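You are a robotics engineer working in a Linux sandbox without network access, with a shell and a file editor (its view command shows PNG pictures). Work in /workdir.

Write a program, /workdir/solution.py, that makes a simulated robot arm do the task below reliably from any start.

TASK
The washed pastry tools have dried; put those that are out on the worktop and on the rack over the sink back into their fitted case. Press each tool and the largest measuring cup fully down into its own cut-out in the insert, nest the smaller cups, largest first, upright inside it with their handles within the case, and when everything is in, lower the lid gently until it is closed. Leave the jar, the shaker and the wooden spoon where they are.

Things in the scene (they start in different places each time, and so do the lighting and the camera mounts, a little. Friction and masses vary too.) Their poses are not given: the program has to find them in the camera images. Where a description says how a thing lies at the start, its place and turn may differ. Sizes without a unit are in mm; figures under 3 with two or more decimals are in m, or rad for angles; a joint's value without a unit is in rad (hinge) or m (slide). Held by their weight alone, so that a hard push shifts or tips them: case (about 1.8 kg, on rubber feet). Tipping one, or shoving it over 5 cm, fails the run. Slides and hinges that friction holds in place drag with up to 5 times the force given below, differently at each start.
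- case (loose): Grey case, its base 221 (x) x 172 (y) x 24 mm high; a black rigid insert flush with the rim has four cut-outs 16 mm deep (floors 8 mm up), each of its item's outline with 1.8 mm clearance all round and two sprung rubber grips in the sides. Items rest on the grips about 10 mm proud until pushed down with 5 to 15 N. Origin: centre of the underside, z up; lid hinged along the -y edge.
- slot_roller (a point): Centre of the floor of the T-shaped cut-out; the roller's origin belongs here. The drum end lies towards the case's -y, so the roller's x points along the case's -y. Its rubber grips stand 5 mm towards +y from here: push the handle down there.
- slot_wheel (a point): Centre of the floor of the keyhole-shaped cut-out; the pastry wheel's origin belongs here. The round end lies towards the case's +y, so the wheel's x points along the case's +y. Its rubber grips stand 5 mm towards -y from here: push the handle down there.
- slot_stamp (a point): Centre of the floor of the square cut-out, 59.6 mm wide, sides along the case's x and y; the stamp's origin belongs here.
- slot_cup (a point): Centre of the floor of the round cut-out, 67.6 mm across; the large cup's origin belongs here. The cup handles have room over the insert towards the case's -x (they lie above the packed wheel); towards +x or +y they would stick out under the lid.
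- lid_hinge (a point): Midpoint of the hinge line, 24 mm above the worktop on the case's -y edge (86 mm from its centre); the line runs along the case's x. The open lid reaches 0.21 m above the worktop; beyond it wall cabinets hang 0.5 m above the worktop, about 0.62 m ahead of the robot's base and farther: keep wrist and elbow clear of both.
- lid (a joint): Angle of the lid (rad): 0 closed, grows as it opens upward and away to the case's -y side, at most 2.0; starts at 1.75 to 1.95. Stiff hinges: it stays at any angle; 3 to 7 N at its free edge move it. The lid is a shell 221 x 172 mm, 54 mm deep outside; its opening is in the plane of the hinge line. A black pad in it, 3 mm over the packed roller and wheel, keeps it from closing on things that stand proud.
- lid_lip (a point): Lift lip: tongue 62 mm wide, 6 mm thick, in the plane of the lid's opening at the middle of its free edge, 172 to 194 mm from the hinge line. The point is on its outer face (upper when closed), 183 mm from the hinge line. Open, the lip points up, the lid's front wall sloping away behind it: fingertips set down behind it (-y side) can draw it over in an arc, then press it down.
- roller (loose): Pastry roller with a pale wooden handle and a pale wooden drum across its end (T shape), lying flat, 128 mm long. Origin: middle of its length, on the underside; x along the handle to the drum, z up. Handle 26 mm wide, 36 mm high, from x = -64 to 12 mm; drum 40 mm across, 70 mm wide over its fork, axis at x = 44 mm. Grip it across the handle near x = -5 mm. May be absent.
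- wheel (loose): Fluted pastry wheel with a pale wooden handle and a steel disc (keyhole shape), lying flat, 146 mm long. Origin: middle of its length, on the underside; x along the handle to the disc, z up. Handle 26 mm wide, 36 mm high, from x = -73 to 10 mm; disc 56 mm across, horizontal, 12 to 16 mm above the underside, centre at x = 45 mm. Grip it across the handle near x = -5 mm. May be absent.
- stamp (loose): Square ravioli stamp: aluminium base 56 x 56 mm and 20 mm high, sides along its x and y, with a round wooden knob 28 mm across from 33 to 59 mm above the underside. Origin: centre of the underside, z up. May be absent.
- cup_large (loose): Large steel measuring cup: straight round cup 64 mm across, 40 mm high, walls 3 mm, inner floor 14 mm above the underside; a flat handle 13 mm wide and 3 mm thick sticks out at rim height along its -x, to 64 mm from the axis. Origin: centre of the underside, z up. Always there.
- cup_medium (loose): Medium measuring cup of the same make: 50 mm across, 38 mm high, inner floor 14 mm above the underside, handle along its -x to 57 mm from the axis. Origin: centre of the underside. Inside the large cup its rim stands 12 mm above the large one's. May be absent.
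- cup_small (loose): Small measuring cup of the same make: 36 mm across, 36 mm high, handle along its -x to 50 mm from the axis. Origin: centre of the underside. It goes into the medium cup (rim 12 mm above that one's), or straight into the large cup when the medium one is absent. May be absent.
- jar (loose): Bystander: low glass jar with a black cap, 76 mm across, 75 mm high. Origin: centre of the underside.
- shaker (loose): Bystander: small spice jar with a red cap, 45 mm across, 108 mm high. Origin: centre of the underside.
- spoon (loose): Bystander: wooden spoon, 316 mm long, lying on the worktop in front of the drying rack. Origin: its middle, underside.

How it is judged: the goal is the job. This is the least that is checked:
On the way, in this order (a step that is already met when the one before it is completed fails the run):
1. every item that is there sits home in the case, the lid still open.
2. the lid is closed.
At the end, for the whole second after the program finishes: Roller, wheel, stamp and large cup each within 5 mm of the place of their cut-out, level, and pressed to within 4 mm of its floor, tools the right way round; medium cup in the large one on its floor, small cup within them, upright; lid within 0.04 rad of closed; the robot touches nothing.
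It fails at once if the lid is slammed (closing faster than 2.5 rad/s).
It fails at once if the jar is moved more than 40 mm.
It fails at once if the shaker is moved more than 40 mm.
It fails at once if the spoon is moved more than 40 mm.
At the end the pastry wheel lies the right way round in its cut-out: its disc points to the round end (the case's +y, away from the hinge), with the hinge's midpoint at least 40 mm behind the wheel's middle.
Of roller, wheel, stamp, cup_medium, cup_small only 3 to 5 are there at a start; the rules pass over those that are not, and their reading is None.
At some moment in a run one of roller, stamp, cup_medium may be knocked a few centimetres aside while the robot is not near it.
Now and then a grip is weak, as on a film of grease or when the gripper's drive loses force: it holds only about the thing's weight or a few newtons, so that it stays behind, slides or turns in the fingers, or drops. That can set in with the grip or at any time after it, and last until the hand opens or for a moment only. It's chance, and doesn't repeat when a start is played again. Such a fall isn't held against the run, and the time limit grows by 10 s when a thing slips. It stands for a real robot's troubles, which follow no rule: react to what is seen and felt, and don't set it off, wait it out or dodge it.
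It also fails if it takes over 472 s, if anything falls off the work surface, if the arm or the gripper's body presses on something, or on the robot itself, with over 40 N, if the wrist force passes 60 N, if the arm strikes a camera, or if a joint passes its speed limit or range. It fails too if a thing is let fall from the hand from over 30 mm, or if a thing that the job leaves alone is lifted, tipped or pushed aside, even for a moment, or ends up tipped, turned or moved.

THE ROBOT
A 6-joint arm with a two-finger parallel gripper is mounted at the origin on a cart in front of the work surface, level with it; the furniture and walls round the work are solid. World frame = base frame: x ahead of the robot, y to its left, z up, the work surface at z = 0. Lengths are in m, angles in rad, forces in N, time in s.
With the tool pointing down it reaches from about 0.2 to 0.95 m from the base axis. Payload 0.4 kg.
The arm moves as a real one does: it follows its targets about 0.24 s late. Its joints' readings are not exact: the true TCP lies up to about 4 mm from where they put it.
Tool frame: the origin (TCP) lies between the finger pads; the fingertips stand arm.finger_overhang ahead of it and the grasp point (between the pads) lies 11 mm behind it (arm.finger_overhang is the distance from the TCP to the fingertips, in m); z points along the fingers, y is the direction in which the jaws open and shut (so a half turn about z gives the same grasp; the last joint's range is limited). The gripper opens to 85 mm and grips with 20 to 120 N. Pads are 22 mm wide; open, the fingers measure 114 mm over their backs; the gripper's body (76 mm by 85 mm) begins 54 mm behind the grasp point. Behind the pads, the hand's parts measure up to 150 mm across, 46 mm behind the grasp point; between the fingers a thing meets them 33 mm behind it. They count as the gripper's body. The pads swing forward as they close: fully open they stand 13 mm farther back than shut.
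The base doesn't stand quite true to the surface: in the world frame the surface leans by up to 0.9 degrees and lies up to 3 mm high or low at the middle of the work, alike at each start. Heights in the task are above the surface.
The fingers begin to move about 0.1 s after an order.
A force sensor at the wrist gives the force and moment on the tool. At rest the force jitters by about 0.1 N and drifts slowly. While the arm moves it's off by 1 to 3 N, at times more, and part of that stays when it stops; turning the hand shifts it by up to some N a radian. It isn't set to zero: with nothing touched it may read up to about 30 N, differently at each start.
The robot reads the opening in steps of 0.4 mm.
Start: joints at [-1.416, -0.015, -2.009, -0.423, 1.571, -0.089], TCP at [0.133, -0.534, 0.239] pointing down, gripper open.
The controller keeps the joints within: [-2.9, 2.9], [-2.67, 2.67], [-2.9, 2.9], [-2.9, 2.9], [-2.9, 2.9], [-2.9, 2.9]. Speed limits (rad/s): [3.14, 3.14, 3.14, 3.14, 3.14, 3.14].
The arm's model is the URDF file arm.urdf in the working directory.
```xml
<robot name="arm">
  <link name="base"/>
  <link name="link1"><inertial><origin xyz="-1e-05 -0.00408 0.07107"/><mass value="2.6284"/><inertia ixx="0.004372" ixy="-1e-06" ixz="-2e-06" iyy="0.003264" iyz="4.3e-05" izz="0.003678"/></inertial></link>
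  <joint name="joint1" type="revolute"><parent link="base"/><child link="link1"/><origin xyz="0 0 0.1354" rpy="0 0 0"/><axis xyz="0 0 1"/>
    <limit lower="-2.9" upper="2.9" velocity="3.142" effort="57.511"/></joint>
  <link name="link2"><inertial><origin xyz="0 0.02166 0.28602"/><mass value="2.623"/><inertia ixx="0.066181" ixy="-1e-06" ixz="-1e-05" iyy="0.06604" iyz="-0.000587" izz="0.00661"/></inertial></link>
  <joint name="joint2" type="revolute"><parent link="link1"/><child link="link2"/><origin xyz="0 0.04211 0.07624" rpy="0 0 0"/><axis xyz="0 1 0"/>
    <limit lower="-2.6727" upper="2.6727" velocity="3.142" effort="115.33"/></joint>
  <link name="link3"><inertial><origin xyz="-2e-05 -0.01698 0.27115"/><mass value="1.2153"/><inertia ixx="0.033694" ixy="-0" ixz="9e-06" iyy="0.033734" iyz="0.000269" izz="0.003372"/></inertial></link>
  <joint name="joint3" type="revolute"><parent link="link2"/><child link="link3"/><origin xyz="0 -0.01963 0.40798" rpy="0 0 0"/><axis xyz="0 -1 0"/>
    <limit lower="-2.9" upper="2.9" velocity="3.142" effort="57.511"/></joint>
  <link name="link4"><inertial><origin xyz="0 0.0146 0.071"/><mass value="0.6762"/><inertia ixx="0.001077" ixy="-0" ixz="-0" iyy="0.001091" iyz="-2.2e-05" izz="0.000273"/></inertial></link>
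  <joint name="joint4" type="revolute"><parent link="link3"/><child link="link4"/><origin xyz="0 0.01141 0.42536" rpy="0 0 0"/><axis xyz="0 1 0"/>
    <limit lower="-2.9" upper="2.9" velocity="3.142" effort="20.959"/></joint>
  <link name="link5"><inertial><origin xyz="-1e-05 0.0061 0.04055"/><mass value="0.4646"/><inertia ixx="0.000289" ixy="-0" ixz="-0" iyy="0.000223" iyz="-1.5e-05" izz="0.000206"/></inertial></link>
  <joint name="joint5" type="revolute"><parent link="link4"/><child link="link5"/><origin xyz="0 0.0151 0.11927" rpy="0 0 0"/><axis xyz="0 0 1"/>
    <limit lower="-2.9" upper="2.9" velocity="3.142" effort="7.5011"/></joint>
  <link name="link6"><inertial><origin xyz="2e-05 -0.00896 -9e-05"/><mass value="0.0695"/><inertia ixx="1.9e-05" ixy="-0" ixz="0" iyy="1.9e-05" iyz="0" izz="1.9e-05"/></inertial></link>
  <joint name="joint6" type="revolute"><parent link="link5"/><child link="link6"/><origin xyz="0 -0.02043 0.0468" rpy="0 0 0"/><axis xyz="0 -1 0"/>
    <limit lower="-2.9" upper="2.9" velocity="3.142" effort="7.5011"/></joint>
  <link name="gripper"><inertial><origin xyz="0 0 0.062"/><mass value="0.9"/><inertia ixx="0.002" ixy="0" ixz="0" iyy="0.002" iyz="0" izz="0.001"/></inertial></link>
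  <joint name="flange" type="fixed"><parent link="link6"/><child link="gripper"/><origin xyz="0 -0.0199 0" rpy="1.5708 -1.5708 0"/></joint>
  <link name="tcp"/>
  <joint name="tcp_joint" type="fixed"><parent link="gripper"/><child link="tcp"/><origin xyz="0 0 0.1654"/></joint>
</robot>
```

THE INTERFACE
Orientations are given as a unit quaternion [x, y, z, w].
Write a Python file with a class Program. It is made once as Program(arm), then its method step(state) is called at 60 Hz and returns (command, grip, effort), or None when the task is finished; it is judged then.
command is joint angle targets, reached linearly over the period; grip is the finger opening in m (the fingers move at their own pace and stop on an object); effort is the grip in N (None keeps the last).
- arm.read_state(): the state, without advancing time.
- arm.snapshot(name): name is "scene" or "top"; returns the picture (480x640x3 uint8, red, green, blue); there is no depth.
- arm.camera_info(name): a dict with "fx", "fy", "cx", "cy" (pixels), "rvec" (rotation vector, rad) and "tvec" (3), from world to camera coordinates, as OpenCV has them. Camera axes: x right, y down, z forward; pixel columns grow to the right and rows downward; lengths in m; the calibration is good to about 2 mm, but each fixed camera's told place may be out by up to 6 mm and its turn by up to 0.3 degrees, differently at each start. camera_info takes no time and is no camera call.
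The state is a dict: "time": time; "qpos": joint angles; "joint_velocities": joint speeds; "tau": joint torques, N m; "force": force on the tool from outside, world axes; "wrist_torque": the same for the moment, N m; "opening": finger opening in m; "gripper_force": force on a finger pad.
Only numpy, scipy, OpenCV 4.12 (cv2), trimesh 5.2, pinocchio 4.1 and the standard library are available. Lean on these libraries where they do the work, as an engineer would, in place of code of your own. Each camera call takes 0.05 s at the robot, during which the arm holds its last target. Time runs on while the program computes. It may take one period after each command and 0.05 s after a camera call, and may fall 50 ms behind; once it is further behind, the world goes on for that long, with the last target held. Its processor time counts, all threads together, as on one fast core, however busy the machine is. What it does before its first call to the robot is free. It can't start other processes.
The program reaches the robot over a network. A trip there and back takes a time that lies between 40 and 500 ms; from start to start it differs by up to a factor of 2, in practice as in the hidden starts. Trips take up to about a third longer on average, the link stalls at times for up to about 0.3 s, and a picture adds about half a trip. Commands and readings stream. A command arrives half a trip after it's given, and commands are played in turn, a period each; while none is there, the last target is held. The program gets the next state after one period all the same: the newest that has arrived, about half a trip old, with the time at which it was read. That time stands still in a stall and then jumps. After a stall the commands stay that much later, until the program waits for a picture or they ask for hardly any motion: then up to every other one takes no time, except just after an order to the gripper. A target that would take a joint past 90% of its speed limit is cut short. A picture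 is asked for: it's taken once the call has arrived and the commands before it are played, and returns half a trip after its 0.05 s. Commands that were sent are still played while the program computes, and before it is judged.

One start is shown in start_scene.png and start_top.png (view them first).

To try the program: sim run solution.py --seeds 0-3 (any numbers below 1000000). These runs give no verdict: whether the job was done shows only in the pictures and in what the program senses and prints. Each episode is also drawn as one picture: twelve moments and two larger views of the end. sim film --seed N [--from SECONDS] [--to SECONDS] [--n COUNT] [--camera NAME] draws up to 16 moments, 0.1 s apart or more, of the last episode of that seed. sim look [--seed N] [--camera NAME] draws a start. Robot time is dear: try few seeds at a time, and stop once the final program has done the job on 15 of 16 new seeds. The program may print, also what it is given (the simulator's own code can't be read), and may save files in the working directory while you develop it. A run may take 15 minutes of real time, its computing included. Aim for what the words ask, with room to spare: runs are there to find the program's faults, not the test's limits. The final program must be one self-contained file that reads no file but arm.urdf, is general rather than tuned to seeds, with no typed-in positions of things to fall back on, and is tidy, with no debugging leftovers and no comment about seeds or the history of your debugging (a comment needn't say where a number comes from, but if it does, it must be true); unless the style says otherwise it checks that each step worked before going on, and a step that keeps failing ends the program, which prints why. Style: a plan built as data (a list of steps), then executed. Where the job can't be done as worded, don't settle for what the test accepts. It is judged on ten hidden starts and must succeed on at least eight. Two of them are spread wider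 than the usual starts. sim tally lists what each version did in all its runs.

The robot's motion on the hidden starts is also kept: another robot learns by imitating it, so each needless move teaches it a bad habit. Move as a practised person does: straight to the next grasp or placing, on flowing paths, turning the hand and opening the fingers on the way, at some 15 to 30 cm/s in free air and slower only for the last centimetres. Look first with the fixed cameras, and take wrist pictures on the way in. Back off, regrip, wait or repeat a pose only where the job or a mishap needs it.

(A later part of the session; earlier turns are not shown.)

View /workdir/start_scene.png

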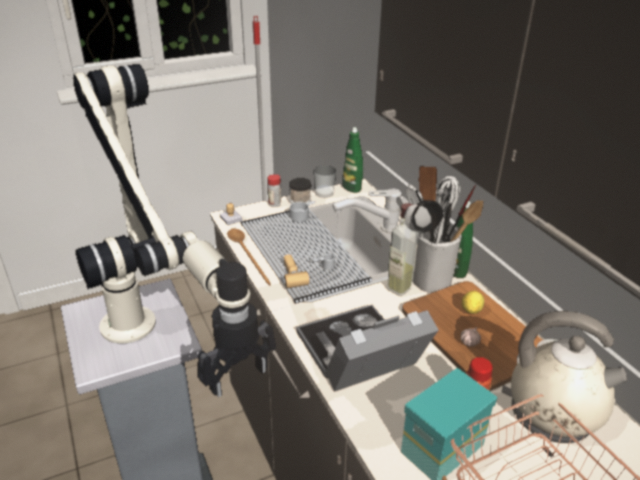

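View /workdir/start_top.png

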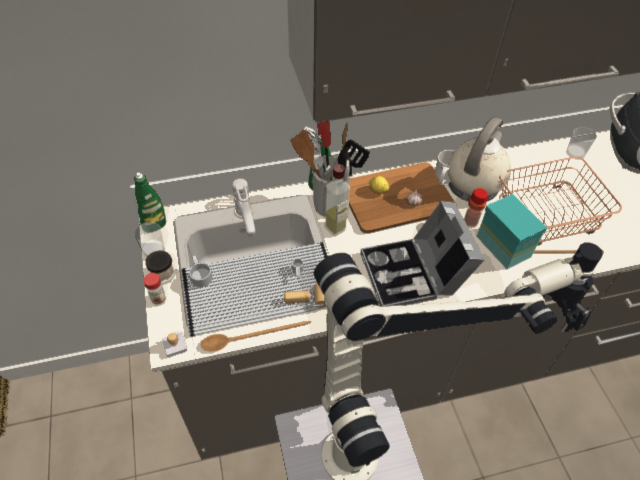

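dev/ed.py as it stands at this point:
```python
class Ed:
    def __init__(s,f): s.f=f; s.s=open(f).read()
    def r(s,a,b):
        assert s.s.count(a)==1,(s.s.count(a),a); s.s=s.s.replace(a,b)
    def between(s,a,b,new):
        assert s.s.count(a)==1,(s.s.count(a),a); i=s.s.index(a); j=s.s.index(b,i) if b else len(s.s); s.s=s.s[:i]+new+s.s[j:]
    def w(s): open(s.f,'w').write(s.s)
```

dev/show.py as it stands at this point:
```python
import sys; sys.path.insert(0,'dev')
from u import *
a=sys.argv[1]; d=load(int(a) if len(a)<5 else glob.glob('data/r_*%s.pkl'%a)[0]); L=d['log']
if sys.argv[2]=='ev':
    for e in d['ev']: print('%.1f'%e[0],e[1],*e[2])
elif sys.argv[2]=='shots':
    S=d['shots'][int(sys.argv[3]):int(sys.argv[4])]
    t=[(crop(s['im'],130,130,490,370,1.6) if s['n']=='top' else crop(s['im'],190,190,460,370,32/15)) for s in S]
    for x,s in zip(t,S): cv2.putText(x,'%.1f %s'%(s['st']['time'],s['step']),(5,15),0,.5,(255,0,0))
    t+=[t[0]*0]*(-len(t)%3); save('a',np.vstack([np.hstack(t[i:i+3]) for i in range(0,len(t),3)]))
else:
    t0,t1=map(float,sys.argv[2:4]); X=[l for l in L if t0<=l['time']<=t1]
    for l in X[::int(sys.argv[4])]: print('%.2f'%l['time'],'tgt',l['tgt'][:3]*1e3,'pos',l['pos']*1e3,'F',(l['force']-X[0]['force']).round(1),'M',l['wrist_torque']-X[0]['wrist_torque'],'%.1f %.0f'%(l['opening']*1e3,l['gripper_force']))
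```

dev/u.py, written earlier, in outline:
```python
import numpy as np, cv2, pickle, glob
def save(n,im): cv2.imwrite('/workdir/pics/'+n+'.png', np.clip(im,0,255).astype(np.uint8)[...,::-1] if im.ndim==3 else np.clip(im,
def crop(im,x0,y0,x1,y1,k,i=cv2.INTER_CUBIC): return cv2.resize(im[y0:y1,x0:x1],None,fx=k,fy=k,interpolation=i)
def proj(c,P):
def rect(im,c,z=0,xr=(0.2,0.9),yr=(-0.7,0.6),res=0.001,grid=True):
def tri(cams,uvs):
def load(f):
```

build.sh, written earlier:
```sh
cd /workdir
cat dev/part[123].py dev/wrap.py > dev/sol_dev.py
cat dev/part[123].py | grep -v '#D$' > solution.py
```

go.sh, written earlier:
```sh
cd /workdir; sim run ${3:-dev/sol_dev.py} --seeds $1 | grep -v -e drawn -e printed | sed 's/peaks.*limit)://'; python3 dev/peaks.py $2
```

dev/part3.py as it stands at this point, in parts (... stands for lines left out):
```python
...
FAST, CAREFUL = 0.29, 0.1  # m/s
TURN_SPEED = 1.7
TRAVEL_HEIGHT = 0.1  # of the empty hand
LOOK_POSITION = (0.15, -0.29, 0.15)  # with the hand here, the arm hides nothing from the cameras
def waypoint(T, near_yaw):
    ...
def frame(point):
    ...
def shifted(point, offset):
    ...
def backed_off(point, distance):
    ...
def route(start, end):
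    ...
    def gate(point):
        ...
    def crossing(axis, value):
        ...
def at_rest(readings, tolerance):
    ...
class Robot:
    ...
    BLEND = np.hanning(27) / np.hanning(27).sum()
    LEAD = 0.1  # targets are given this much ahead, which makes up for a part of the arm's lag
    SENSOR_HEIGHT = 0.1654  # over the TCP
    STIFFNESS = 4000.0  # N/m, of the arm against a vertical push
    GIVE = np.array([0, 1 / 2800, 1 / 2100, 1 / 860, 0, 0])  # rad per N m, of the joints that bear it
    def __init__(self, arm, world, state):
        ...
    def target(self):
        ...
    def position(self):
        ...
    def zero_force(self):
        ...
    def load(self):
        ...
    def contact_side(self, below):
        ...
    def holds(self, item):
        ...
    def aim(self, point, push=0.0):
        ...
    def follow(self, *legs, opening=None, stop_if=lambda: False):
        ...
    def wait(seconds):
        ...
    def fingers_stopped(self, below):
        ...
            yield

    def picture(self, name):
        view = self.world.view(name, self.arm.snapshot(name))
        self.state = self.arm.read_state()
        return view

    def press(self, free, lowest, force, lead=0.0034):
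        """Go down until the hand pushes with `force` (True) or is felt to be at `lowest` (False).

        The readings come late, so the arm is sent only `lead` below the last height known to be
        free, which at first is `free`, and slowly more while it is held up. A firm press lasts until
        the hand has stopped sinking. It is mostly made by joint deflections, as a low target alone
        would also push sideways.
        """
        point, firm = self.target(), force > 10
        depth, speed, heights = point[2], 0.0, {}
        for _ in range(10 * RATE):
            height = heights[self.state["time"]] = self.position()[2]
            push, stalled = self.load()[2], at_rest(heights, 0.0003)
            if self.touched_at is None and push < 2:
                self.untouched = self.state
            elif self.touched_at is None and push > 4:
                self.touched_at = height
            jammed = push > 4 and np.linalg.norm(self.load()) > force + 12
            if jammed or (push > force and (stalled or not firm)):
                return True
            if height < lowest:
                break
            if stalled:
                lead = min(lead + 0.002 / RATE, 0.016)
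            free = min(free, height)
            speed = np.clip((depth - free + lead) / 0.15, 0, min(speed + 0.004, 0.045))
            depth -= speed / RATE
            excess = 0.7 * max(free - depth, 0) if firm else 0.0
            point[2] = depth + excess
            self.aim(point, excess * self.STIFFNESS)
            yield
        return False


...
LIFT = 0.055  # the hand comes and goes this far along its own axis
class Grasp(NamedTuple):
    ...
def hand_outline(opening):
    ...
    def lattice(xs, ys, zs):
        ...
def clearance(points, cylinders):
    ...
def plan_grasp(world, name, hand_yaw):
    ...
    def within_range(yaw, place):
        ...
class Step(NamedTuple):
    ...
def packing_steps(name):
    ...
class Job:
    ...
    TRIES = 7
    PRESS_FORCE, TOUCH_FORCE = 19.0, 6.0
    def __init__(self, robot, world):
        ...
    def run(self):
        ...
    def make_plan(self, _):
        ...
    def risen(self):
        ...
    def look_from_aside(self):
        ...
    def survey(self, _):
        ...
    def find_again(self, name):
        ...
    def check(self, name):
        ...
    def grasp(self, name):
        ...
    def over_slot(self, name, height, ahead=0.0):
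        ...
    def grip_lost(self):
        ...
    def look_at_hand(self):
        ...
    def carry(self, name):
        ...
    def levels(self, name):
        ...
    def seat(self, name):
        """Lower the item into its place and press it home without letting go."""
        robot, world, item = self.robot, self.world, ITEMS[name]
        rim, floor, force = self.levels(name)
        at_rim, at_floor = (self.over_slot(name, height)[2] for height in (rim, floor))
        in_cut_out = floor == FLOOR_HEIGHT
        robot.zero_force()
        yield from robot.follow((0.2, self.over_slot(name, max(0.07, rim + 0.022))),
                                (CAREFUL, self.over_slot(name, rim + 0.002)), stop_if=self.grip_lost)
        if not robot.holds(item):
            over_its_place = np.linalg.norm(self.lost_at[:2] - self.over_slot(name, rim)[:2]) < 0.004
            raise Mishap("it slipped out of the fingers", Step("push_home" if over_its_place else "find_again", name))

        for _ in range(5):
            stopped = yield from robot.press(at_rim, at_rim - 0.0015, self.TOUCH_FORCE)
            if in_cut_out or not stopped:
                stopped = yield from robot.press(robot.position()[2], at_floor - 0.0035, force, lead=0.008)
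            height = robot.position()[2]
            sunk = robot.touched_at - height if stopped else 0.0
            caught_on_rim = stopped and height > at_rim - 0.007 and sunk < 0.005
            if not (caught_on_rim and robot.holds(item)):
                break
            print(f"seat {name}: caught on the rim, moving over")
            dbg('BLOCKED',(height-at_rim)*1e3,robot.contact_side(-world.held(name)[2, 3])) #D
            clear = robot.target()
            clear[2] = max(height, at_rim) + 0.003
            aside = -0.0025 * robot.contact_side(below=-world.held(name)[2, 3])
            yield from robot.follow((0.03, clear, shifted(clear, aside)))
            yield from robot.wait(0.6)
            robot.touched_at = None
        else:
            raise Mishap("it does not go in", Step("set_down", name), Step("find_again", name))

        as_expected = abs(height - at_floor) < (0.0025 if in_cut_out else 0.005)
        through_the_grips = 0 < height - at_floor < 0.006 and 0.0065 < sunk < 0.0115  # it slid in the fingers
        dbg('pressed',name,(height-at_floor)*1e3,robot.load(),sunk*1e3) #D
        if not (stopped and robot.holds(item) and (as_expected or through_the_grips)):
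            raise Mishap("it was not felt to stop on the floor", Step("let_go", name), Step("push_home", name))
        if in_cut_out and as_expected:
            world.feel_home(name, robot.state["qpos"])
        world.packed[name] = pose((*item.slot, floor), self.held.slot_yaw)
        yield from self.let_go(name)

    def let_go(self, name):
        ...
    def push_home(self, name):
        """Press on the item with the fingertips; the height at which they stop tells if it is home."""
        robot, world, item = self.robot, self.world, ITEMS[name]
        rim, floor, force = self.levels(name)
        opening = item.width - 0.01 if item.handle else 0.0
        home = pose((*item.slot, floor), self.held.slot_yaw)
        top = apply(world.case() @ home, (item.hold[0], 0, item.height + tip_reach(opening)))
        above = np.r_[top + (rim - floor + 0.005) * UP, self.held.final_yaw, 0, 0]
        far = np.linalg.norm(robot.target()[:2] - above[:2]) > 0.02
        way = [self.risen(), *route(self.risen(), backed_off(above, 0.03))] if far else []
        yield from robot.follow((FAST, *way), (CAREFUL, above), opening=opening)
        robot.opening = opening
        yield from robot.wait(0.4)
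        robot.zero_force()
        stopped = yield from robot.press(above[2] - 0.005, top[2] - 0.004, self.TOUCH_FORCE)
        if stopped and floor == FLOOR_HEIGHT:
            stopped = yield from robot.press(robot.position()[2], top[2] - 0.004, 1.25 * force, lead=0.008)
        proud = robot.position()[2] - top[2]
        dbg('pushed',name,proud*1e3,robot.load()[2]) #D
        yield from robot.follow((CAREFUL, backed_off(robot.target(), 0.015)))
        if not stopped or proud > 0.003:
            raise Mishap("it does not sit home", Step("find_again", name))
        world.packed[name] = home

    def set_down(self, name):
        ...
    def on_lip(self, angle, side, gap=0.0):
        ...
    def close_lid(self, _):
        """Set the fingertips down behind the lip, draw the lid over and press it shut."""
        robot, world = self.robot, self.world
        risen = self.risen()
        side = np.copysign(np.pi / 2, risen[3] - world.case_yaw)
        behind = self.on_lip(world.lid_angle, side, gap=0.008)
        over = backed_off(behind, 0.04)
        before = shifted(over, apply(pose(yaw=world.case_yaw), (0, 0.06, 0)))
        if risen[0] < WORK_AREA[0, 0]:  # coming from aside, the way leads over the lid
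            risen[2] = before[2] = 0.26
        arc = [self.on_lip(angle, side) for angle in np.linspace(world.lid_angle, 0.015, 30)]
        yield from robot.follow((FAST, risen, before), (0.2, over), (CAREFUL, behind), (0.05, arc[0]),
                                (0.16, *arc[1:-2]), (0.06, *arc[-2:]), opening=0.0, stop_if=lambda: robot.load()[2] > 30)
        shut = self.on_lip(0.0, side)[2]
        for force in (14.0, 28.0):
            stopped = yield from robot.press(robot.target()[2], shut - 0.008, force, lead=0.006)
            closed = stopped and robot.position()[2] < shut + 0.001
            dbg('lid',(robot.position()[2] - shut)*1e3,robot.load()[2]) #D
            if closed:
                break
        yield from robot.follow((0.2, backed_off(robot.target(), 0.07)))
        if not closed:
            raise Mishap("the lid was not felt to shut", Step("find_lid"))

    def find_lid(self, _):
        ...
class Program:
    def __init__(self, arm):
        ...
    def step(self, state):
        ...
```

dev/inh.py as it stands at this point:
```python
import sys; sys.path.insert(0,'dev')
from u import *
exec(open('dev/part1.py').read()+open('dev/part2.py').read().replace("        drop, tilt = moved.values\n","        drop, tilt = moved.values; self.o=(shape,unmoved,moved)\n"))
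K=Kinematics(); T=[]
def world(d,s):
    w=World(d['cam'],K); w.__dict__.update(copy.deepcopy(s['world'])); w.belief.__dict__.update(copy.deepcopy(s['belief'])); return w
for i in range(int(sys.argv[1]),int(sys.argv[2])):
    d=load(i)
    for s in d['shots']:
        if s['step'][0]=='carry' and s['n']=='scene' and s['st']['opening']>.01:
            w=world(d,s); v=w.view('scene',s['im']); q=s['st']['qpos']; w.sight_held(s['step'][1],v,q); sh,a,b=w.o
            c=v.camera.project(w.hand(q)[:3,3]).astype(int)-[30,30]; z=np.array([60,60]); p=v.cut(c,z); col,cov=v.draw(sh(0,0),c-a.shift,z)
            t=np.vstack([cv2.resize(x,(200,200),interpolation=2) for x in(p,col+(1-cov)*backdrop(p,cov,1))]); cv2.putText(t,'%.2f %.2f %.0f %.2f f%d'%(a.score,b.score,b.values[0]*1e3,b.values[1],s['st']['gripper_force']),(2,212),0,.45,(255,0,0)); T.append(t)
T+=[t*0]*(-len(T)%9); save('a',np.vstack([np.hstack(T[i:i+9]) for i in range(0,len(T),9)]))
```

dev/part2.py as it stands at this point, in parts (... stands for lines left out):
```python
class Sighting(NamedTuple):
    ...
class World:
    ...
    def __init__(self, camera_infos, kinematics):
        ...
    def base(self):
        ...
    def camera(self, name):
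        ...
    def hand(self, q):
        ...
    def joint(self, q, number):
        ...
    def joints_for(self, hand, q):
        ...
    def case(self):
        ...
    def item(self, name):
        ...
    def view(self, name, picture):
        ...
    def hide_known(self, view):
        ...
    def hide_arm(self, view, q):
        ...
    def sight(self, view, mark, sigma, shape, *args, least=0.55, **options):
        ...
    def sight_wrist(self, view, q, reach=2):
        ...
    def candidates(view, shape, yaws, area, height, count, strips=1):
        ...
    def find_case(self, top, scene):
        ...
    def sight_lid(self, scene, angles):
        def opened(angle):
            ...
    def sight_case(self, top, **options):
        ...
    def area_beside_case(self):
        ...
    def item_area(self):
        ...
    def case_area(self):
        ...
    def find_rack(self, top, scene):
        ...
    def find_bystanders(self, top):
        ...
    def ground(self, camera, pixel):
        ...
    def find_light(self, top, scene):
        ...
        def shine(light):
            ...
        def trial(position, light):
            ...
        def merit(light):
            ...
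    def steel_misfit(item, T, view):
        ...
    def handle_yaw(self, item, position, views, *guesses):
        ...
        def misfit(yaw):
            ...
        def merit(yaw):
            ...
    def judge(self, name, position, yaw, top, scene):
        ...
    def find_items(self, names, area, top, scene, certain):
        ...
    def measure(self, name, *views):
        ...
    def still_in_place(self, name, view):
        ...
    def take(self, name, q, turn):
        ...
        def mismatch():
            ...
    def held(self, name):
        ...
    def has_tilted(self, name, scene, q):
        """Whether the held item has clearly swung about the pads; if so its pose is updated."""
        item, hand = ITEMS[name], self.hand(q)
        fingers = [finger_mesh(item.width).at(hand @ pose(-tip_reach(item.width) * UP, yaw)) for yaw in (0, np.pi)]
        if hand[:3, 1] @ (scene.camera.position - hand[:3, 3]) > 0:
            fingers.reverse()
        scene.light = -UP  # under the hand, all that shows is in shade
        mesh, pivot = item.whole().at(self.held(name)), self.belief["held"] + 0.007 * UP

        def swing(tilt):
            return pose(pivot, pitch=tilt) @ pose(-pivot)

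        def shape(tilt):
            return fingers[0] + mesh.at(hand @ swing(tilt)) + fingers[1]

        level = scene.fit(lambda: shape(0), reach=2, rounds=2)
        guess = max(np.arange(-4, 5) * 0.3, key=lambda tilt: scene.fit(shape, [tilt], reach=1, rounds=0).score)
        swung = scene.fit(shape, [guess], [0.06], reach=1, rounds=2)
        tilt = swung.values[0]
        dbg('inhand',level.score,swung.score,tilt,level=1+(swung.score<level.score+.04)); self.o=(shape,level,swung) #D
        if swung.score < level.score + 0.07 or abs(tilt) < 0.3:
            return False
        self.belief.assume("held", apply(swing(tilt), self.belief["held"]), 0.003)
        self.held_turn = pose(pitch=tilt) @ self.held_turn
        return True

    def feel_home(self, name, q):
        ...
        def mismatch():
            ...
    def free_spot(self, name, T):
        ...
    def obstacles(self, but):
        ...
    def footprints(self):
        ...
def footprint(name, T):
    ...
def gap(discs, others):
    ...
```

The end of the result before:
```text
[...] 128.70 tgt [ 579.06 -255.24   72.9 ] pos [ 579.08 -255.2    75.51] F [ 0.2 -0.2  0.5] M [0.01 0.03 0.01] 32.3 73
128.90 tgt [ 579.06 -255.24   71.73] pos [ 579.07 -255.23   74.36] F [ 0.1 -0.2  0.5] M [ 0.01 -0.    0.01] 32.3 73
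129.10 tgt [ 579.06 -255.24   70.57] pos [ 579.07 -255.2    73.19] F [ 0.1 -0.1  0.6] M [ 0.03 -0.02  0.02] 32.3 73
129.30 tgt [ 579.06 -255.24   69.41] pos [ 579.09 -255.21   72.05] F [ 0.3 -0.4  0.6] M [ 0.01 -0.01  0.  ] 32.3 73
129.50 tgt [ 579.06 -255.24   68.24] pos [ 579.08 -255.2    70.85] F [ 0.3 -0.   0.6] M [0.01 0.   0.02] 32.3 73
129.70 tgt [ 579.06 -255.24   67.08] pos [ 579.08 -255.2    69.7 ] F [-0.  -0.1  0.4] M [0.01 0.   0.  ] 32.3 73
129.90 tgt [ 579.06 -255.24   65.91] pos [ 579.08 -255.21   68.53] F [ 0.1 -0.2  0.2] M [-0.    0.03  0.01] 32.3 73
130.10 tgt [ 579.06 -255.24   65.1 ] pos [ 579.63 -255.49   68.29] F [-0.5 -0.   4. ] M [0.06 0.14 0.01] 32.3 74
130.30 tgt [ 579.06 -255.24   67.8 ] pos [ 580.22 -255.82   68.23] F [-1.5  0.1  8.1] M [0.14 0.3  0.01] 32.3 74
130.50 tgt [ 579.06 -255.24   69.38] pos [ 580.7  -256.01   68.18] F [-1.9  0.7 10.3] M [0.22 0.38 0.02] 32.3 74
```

```bash
cd /workdir && python3 - <<'E'
import sys; sys.path.insert(0,'dev')
from ed import Ed
e=Ed('dev/part3.py')
e.r('''            speed = np.clip((depth - free + lead) / 0.15,''','''            goal = free - (lead if firm or stalled else np.clip(free - lowest, 0.0034, lead))
            speed = np.clip((depth - goal) / 0.15,''')
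e.w()
E
sh dev/build.sh; cat > dev/inject.py <<'E'


_os=Job.over_slot
def _o(s,name,*a,**k): return shifted(_os(s,name,*a,**k),{'wheel':(-.003,-.003,0),'roller':(.003,0,0),'stamp':(.004,-.001,0),'cup_large':(-.002,.006,0),'cup_medium':(.007,0,0),'cup_small':(-.003,-.007,0)}.get(name,(0,0,0)))
Job.over_slot=_o
World.feel_home=lambda *a: None
E
cat dev/sol_dev.py dev/inject.py > dev/sol_inject.py; sh dev/go.sh 0 1 dev/sol_inject.py; sh dev/go.sh 100-102 3
```

```text
seed 0: ran (112.33 s, 1.62 s of it while the program computed)
   {'wrist_N': 40.57, 'joint_speed': 0.56}
    data/r_17992223900984.pkl
    1.4 case [ 0.506 -0.275 -0.   ] -0.296 1.914 [0.057 0.193] [('roller', 0.92), ('wheel', 0.95), ('stamp', 0.94), ('cup_large', 0.93), ('cup_medium', 0.92), ('cup_small', 0.92)]
    seat wheel: caught on the rim, moving over
    15.2 BLOCKED -6.81 [-0.313 -0.95   0.   ]
    20.5 pressed wheel -1.219 [ 0.318  3.101 19.221] 11.482
    25.5 MISHAP
    carry roller: it stayed behind
    seat roller: caught on the rim, moving over
    32.5 BLOCKED -3.392 [ 0.883  0.469 -0.   ]
    36.6 pressed roller -0.187 [-5.122  3.102 19.366] 8.39
    seat stamp: caught on the rim, moving over
    48.0 BLOCKED -0.69 [ 0.953 -0.302  0.   ]
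    52.0 pressed stamp -0.231 [-7.691  4.5   19.138] 8.235
    seat cup_large: caught on the rim, moving over
    61.6 BLOCKED -2.033 [-0.193  0.981  0.   ]
    seat cup_large: caught on the rim, moving over
    65.3 BLOCKED -5.329 [-0.363  0.932  0.   ]
    71.0 pressed cup_large -1.015 [-2.162  0.962 19.29 ] 10.375
    seat cup_medium: caught on the rim, moving over
    80.3 BLOCKED -1.383 [ 0.741  0.672 -0.   ]
    seat cup_medium: caught on the rim, moving over
    83.0 BLOCKED -4.055 [ 0.489 -0.872  0.   ]
    87.4 pressed cup_medium -0.738 [-0.97   0.381  6.054] 3.962
    seat cup_small: caught on the rim, moving over
    94.3 BLOCKED -0.749 [-0.903 -0.429  0.   ]
    seat cup_small: caught on the rim, moving over
    96.7 BLOCKED -0.84 [-0.346 -0.938  0.   ]
    seat cup_small: caught on the rim, moving over
    99.4 BLOCKED -3.974 [-0.732 -0.681  0.   ]
    103.9 pressed cup_small -0.7 [-1.069  0.142  6.4  ] 0.037
    109.9 lid -1.299 14.056
1 run
00984 [('seat', 'wheel', 23), ('seat', 'oller', 41), ('seat', 'stamp', 31), ('seat', 'large', 20), ('seat', 'edium', 13), ('seat', 'small', 9), ('clos', '', 18)]
seed 100: ran (57.41 s, 2.04 s of it while the program computed)
   {'wrist_N': 29.09, 'joint_speed': 0.56}
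    data/r_17992227093639.pkl
    1.4 case [ 0.505 -0.25   0.   ] -0.282 1.944 [0.269 0.118] [('roller', 0.9), ('wheel', 0.89), ('cup_large', 0.88), ('cup_medium', 0.89)]
    8.9 inhand 0.754 0.804 -0.274
    13.8 pressed wheel 0.168 [-5.142  2.177 21.548] 9.128
    24.3 pressed roller 4.778 [-5.793  3.634 19.753] 6.893
    35.5 pressed cup_large -0.796 [-4.712  1.006 19.43 ] 9.247
    35.8 KNOCK {'cup_medium'} []
    39.2 again [('cup_medium', 0.89, array([ 0.655, -0.04 ,  0.015]))]
    39.2 again []
    49.1 pressed cup_medium -0.047 [-2.937  1.791  6.642] 0.0
    55.1 lid -0.623 14.007
seed 101: ran (65.25 s, 2.02 s of it while the program computed)
   {'wrist_N': 39.63, 'joint_speed': 0.54}
    data/r_17992227089114.pkl
    1.4 case [ 0.497 -0.295 -0.   ] -0.073 1.807 [-0.027 -0.177] [('roller', 0.92), ('stamp', 0.96), ('wheel', 0.88), ('cup_large', 0.85), ('cup_small', 0.94)]
    14.6 pressed wheel 0.572 [-5.288  3.26  19.288] 8.545
    25.1 pressed roller -0.429 [-5.617  4.73  19.977] 8.308
    37.5 pressed stamp -1.228 [-3.898  2.199 19.516] 9.832
    47.8 pressed cup_large -0.553 [-7.958  4.791 19.622] 6.741
    56.6 pressed cup_small -0.493 [-0.855  0.735  6.215] 0.077
    62.9 lid -1.909 17.513
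seed 102: ran (63.93 s, 2.7 s of it while the program computed)
   {'wrist_N': 35.72, 'joint_speed': 0.55}
    data/r_17992227088213.pkl
    1.4 case [ 0.482 -0.25   0.   ] -0.187 1.887 [0.212 0.212] [('roller', 0.91), ('cup_large', 0.89), ('cup_medium', 0.93), ('wheel', 0.51), ('cup_small', 0.9)]
    10.5 MISHAP
    carry roller: it stayed behind
    21.2 pressed roller 0.284 [-1.936  3.938 19.48 ] 10.027
    21.4 KNOCK {'cup_medium'} [('cup_medium', 0.92, array([0.643, 0.224, 0.015]))]
    35.2 pressed cup_large 0.064 [-1.57   1.083 19.476] 12.63
    46.4 pressed cup_medium 1.031 [-0.684  0.269  6.074] 0.11
    55.0 pressed cup_small -0.282 [-0.772  0.251  6.005] 0.051
    61.5 lid -1.55 14.605
3 run
88213 [('seat', 'oller', 31), ('seat', 'large', 22), ('seat', 'edium', 10), ('seat', 'small', 9), ('clos', '', 22)]
89114 [('seat', 'wheel', 32), ('seat', 'oller', 39), ('seat', 'stamp', 27), ('seat', 'large', 34), ('seat', 'small', 10), ('clos', '', 22)]
93639 [('seat', 'wheel', 30), ('seat', 'oller', 29), ('seat', 'large', 19), ('seat', 'edium', 18), ('clos', '', 21)]
```

```bash
cd /workdir && python3 dev/show.py 89114 22.3 26 6 | cut -c1-150; python3 dev/show.py 93639 21 25 8 | cut -c1-150; python3 dev/show.py 93639 ev | grep -A12 "check cup_medium" | cut -c1-170; ls -t *.png | head -5; ls
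```

```text
22.31 tgt [ 435.99 -294.79   55.09] pos [ 435.23 -293.33   88.35] F [0. 0. 0.] M [0. 0. 0.] 24.3 71
22.41 tgt [ 435.99 -294.79   54.58] pos [ 436.53 -295.59   80.03] F [ 0.2 -0.6 -0.1] M [ 0.02 -0.03  0.01] 24.3 71
22.51 tgt [ 435.99 -294.79   53.91] pos [ 437.3  -296.15   71.03] F [-0.1 -0.1  0.2] M [ 0.02 -0.01 -0.02] 24.3 71
22.61 tgt [ 435.99 -294.79   51.67] pos [ 436.77 -295.45   62.42] F [ 0.3 -0.4 -0.9] M [ 0.02 -0.02  0.01] 24.3 71
22.71 tgt [ 435.99 -294.79   50.41] pos [ 436.39 -295.05   57.54] F [-0.2 -0.2 -0.4] M [ 0.01  0.01 -0.03] 24.3 71
22.81 tgt [ 435.99 -294.79   49.79] pos [ 436.35 -295.     55.82] F [ 0.2 -0.4 -0.1] M [0.02 0.01 0.01] 24.3 71
22.91 tgt [ 435.99 -294.79   49.48] pos [ 436.45 -295.07   54.71] F [ 0.1 -0.4  0.1] M [ 0.   -0.02  0.01] 24.3 71
23.01 tgt [ 435.99 -294.79   49.33] pos [ 436.24 -294.93   52.67] F [-0.1 -0.3 -0.3] M [ 0.   -0.01 -0.  ] 24.3 71
23.11 tgt [ 435.99 -294.79   48.76] pos [ 436.1  -294.81   51.11] F [ 0.1 -0.3 -0.5] M [ 0.01 -0.01 -0.02] 24.3 71
23.21 tgt [ 435.99 -294.79   49.38] pos [ 436.08 -294.79   50.24] F [-0.3 -0.2 -0.6] M [ 0.04 -0.01 -0.01] 24.3 71
23.31 tgt [ 435.99 -294.79   48.24] pos [ 436.07 -294.79   49.77] F [-0.2 -0.3 -0.5] M [ 0.   -0.01 -0.03] 24.3 71
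23.41 tgt [ 435.99 -294.79   47.58] pos [ 436.07 -294.82   49.5 ] F [-0.2 -0.3 -0.2] M [ 0.02 -0.01 -0.01] 24.3 71
23.51 tgt [ 435.99 -294.79   47.14] pos [ 436.04 -294.8    49.28] F [ 0.1 -0.4 -0.4] M [-0.   -0.02  0.  ] 24.3 71
23.61 tgt [ 435.99 -294.79   46.61] pos [ 435.78 -294.56   48.79] F [ 0.2 -0.3 -0.1] M [ 0.01 -0.03 -0.01] 24.3 71
23.71 tgt [ 435.99 -294.79   44.98] pos [ 434.88 -293.88   46.91] F [ 0.2 -0.3 -0.1] M [ 0.   -0.02 -0.02] 24.3 71
23.81 tgt [ 435.99 -294.79   43.79] pos [ 434.85 -293.47   45.78] F [ 0.4 -0.7  1.1] M [-0.09 -0.11 -0.01] 24.3 71
23.91 tgt [ 435.99 -294.79   43.11] pos [ 435.01 -293.43   45.24] F [ 1.  -1.1  2.3] M [-0.17 -0.24  0.  ] 24.3 72
24.01 tgt [ 435.99 -294.79   42.45] pos [ 435.19 -293.44   44.61] F [ 2.  -1.3  3.6] M [-0.2  -0.39  0.  ] 24.3 72
24.11 tgt [ 435.99 -294.79   41.57] pos [ 435.55 -293.45   43.7 ] F [ 0.1 -0.5  9. ] M [-0.02 -0.05 -0.01] 24.3 72
24.21 tgt [ 435.99 -294.79   40.93] pos [ 435.69 -293.57   43.11] F [-2.5  1.5 13.5] M [ 0.35  0.43 -0.  ] 24.3 73
24.31 tgt [ 435.99 -294.79   40.37] pos [ 435.78 -293.68   42.58] F [-2.5  1.6 14.2] M [ 0.38  0.46 -0.  ] 24.3 73
24.41 tgt [ 435.99 -294.79   39.55] pos [ 435.51 -293.74   41.7 ] F [-1.2  0.6 10.9] M [ 0.18  0.2  -0.02] 24.3 73
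24.51 tgt [ 435.99 -294.79   38.16] pos [ 434.91 -293.71   40.17] F [ 0.4 -0.5  8.6] M [-0.07 -0.1  -0.02] 24.3 72
24.61 tgt [ 435.99 -294.79   37.2 ] pos [ 434.82 -293.7    39.24] F [ 1.5 -1.2  6.1] M [-0.21 -0.27  0.01] 24.3 72
24.71 tgt [ 435.99 -294.79   36.46] pos [ 434.85 -293.71   38.58] F [ 1.4 -1.1  6.8] M [-0.13 -0.18  0.01] 24.3 72
24.81 tgt [ 435.99 -294.79   35.64] pos [ 434.86 -293.71   37.76] F [ 0.8 -0.8  6.8] M [-0.12 -0.14 -0.01] 24.3 72
24.91 tgt [ 435.99 -294.79   34.56] pos [ 434.84 -293.68   36.62] F [0.1 0.  8.1] M [-0.02 -0.05 -0.02] 24.3 72
25.01 tgt [ 435.99 -294.79   34.01] pos [ 435.17 -293.65   36.2 ] F [-3.3  2.4 13.9] M [ 0.36  0.44 -0.09] 24.3 73
25.11 tgt [ 436.14 -294.82   34.28] pos [ 435.68 -293.74   36.17] F [-6.1  4.9 20.3] M [ 0.88  1.1  -0.05] 24.3 74
25.21 tgt [ 436.14 -294.82   36.47] pos [ 436.11 -293.85   36.12] F [-8.8  7.3 25.7] M [ 1.42  1.69 -0.02] 24.3 75
25.31 tgt [ 436.14 -294.82   37.2 ] pos [ 436.42 -293.98   36.04] F [-12.4  10.8  32.8] M [2.06 2.48 0.01] 24.3 76
25.88 tgt [ 436.14 -294.82   37.46] pos [ 435.11 -293.24   35.06] F [-0.1 -0.4  1.8] M [-0.   -0.    0.01] 35.9 0
25.98 tgt [ 436.13 -294.82   42.42] pos [ 434.97 -293.32   35.  ] F [ 0.1 -0.3  1.6] M [-0.01 -0.03 -0.01] 35.9 0
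21.00 tgt [ 461.88 -179.29  109.81] pos [ 467.34 -159.46  113.28] F [0. 0. 0.] M [0. 0. 0.] 24.3 71
21.13 tgt [ 454.67 -203.79  105.01] pos [ 467.43 -159.75  113.35] F [ 0.3 -0.1  0.1] M [-0.01  0.02 -0.02] 24.3 71
21.27 tgt [ 448.14 -225.97   99.11] pos [ 466.04 -163.88  111.96] F [-0.1 -0.2  0.2] M [ 0.02  0.03 -0.04] 24.3 71
21.40 tgt [ 445.27 -235.74   89.05] pos [ 461.27 -181.5   108.88] F [0.1 1.  0. ] M [ 0.    0.01 -0.  ] 25.5 15
21.53 tgt [ 445.03 -236.55   75.98] pos [ 454.42 -204.84  104.2 ] F [0.5 0.6 0.3] M [ 0.01  0.02 -0.01] 23.9 74
21.67 tgt [ 445.03 -236.55   63.26] pos [ 447.6  -226.97   97.94] F [-0.2 -0.5  0.3] M [-0.01  0.01 -0.02] 23.9 74
21.80 tgt [ 445.03 -236.55   55.82] pos [ 446.66 -235.76   88.84] F [ 0.1 -0.1  0.7] M [-0.03  0.   -0.01] 23.9 74
21.93 tgt [ 445.03 -236.55   54.62] pos [ 446.57 -237.4    76.41] F [ 0.1 -0.2  0.9] M [-0.    0.02 -0.04] 23.9 74
22.07 tgt [ 445.03 -236.55   53.22] pos [ 445.79 -236.59   63.79] F [ 0.1 -0.5  0.4] M [-0.    0.03 -0.05] 23.9 74
22.20 tgt [ 445.03 -236.55   50.78] pos [ 445.74 -235.71   57.09] F [ 0.1 -0.3  0.2] M [ 0.    0.03 -0.03] 23.9 74
22.33 tgt [ 445.03 -236.55   49.83] pos [ 445.68 -236.13   55.39] F [ 0.1 -0.   0.7] M [ 0.    0.02 -0.01] 23.9 74
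22.47 tgt [ 445.03 -236.55   49.46] pos [ 445.48 -236.36   53.14] F [0.2 0.1 0.4] M [-0.   -0.   -0.02] 23.9 74
22.60 tgt [ 445.03 -236.55   50.37] pos [ 445.19 -236.41   51.04] F [ 0.2 -0.2  0.8] M [-0.01  0.01 -0.02] 23.9 74
22.73 tgt [ 445.03 -236.55   48.8 ] pos [ 445.1  -236.5    50.01] F [ 0.1 -0.2  0.6] M [-0.    0.03 -0.01] 23.9 74
22.87 tgt [ 445.03 -236.55   47.72] pos [ 445.14 -236.57   49.57] F [0.1 0.1 1.4] M [ 0.05  0.05 -0.03] 23.9 74
23.00 tgt [ 445.03 -236.55   47.21] pos [ 445.01 -236.54   49.39] F [0.1 0.1 1.4] M [ 0.    0.05 -0.02] 23.9 74
23.13 tgt [ 445.03 -236.55   46.05] pos [ 444.74 -236.42   48.2 ] F [-0.2  0.4  5.2] M [ 0.05  0.09 -0.03] 23.9 75
23.27 tgt [ 445.03 -236.55   45.29] pos [ 444.81 -236.51   47.51] F [-2.3  1.6 11.6] M [ 0.31  0.52 -0.01] 23.9 75
23.40 tgt [ 445.03 -236.55   44.71] pos [ 444.9  -236.52   46.98] F [-3.6  2.3 15.8] M [ 0.48  0.76 -0.02] 23.9 76
23.53 tgt [ 445.03 -236.55   44.02] pos [ 445.08 -236.58   46.29] F [-4.1  2.6 17.2] M [ 0.54  0.88 -0.02] 23.9 76
23.67 tgt [ 445.03 -236.55   43.29] pos [ 445.06 -236.63   45.56] F [-2.9  1.3 14.4] M [ 0.34  0.74 -0.05] 23.9 76
23.80 tgt [ 445.03 -236.55   41.86] pos [ 444.3  -236.58   43.97] F [-0.7  0.6 10.9] M [ 0.12  0.23 -0.03] 23.9 75
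23.93 tgt [ 445.03 -236.55   40.9 ] pos [ 444.19 -236.58   43.05] F [-0.6  0.6 10.7] M [ 0.13  0.2  -0.03] 23.9 75
24.07 tgt [ 445.03 -236.55   40.06] pos [ 444.34 -236.55   42.26] F [-1.4  1.3 12.5] M [ 0.18  0.36 -0.02] 23.9 76
24.20 tgt [ 445.03 -236.55   39.55] pos [ 444.81 -236.51   41.85] F [-4.6  2.3 16.5] M [ 0.26  0.91 -0.03] 23.9 76
24.33 tgt [ 445.03 -236.55   39.08] pos [ 445.2  -236.5    41.42] F [-5.9  3.2 19.5] M [ 0.29  1.14 -0.08] 23.9 76
24.47 tgt [ 445.03 -236.55   41.66] pos [ 445.44 -236.49   41.  ] F [-6.4  5.6 21.9] M [ 0.57  1.4  -0.07] 23.9 77
24.60 tgt [ 445.03 -236.55   42.4 ] pos [ 445.55 -236.53   40.82] F [-9.1  8.1 27. ] M [ 0.97  2.01 -0.13] 23.9 77
35.8 1772 step check cup_medium
35.8 1772 still cup_medium top 0.0 0.8823200166225433 [0. 0.]
35.8 1772 still cup_medium scene 0.0 0.9133042097091675 [0. 0.]
35.8 1772 still cup_medium top 0.0 0.8823200166225433 [0. 0.]
35.8 1772 KNOCK {'cup_medium'} []
39.2 1922 wrist top 0.8776874542236328 [-0.58  0.03]
39.2 1922 wrist scene 0.9187305569648743 [ 0.05 -0.29]
39.2 1922 case 0.8394563496112823 [-0.04  0.04] 0.0043204419033519015
39.2 1922 measured cup_medium [655.17 -40.42  15.04] [(0.88, 4.557), (0.9, 4.543)]
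39.2 1922 again [('cup_medium', 0.89, array([ 0.65, -0.04,  0.01]))]
39.2 1922 again []
39.2 1922 step grasp cup_medium
39.2 1922 grasp cup_medium [ 0.66 -0.04  0.05 -1.73  0.  ] -0.2825715528282382
start_scene.png
start_top.png
arm.urdf
data
dev
pics
solution.py
start_scene.png
start_top.png
```

```bash
cd /workdir && python3 - <<'E'
import sys; sys.path.insert(0,'dev')
from ed import Ed
e=Ed('dev/part3.py')
e.between("    def press(self","        for _ in range(10 * RATE)",'''    def press(self, free, lowest, force, stride=0.0):
        """Go down until the hand pushes with `force` (True) or is felt to be at `lowest` (False).

        The readings come late, so the arm is sent only a little below the last height known to be
        free, which at first is `free`: up to `stride` while `lowest` is far, and slowly more while
        it is held up. A firm press lasts until the hand has stopped sinking. It is mostly made by
        joint deflections, as a low target alone would also push sideways.
        """
        point, firm = self.target(), force > 10
        depth, speed, lead, heights = point[2], 0.0, 0.0062 if firm else 0.0034, {}
''')
e.r("lead + 0.002 / RATE","lead + 0.0025 / RATE")
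e.r("free - (lead if firm or stalled else np.clip(free - lowest, 0.0034, lead))","free - max(lead, min(stride, free - lowest))")
e.r("at_floor - 0.0035, force, lead=0.008)","at_floor - 0.0035, force, stride=0.008)")
e.r("1.25 * force, lead=0.008)","1.25 * force, stride=0.008)")
e.r("force, lead=0.006)","force)")
e.between("            sunk = robot","            if not (caught",'''            caught_on_rim = stopped and height > max(at_rim - 0.007, robot.touched_at - 0.005)
''')
e.between("        as_expected =","            world.feel_home",'''        dbg('pressed',name,(height-at_floor)*1e3,robot.load(),stopped and (robot.touched_at-height)*1e3) #D
        if not (stopped and robot.holds(item) and abs(height - at_floor) < (0.0022 if in_cut_out else 0.005)):
            raise Mishap("it was not felt to stop on the floor", Step("let_go", name), Step("push_home", name))
        if in_cut_out:
''')
e.w()
e=Ed('dev/part2.py'); e.r("abs(tilt) < 0.3","abs(tilt) < 0.38"); e.w()
E
sh dev/build.sh; python3 - <<'E'
import sys; sys.path.insert(0,'/workdir/dev')
from u import *
d=load(glob.glob('data/r_*93639.pkl')[0])
S=[s for s in d['shots'] if s['step']==('check','cup_medium')]
save('a',np.vstack([np.hstack([S[0]['im'],S[1]['im']]),np.hstack([S[2]['im'],S[3]['im']])]))
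E
```

View /workdir/pics/a.png

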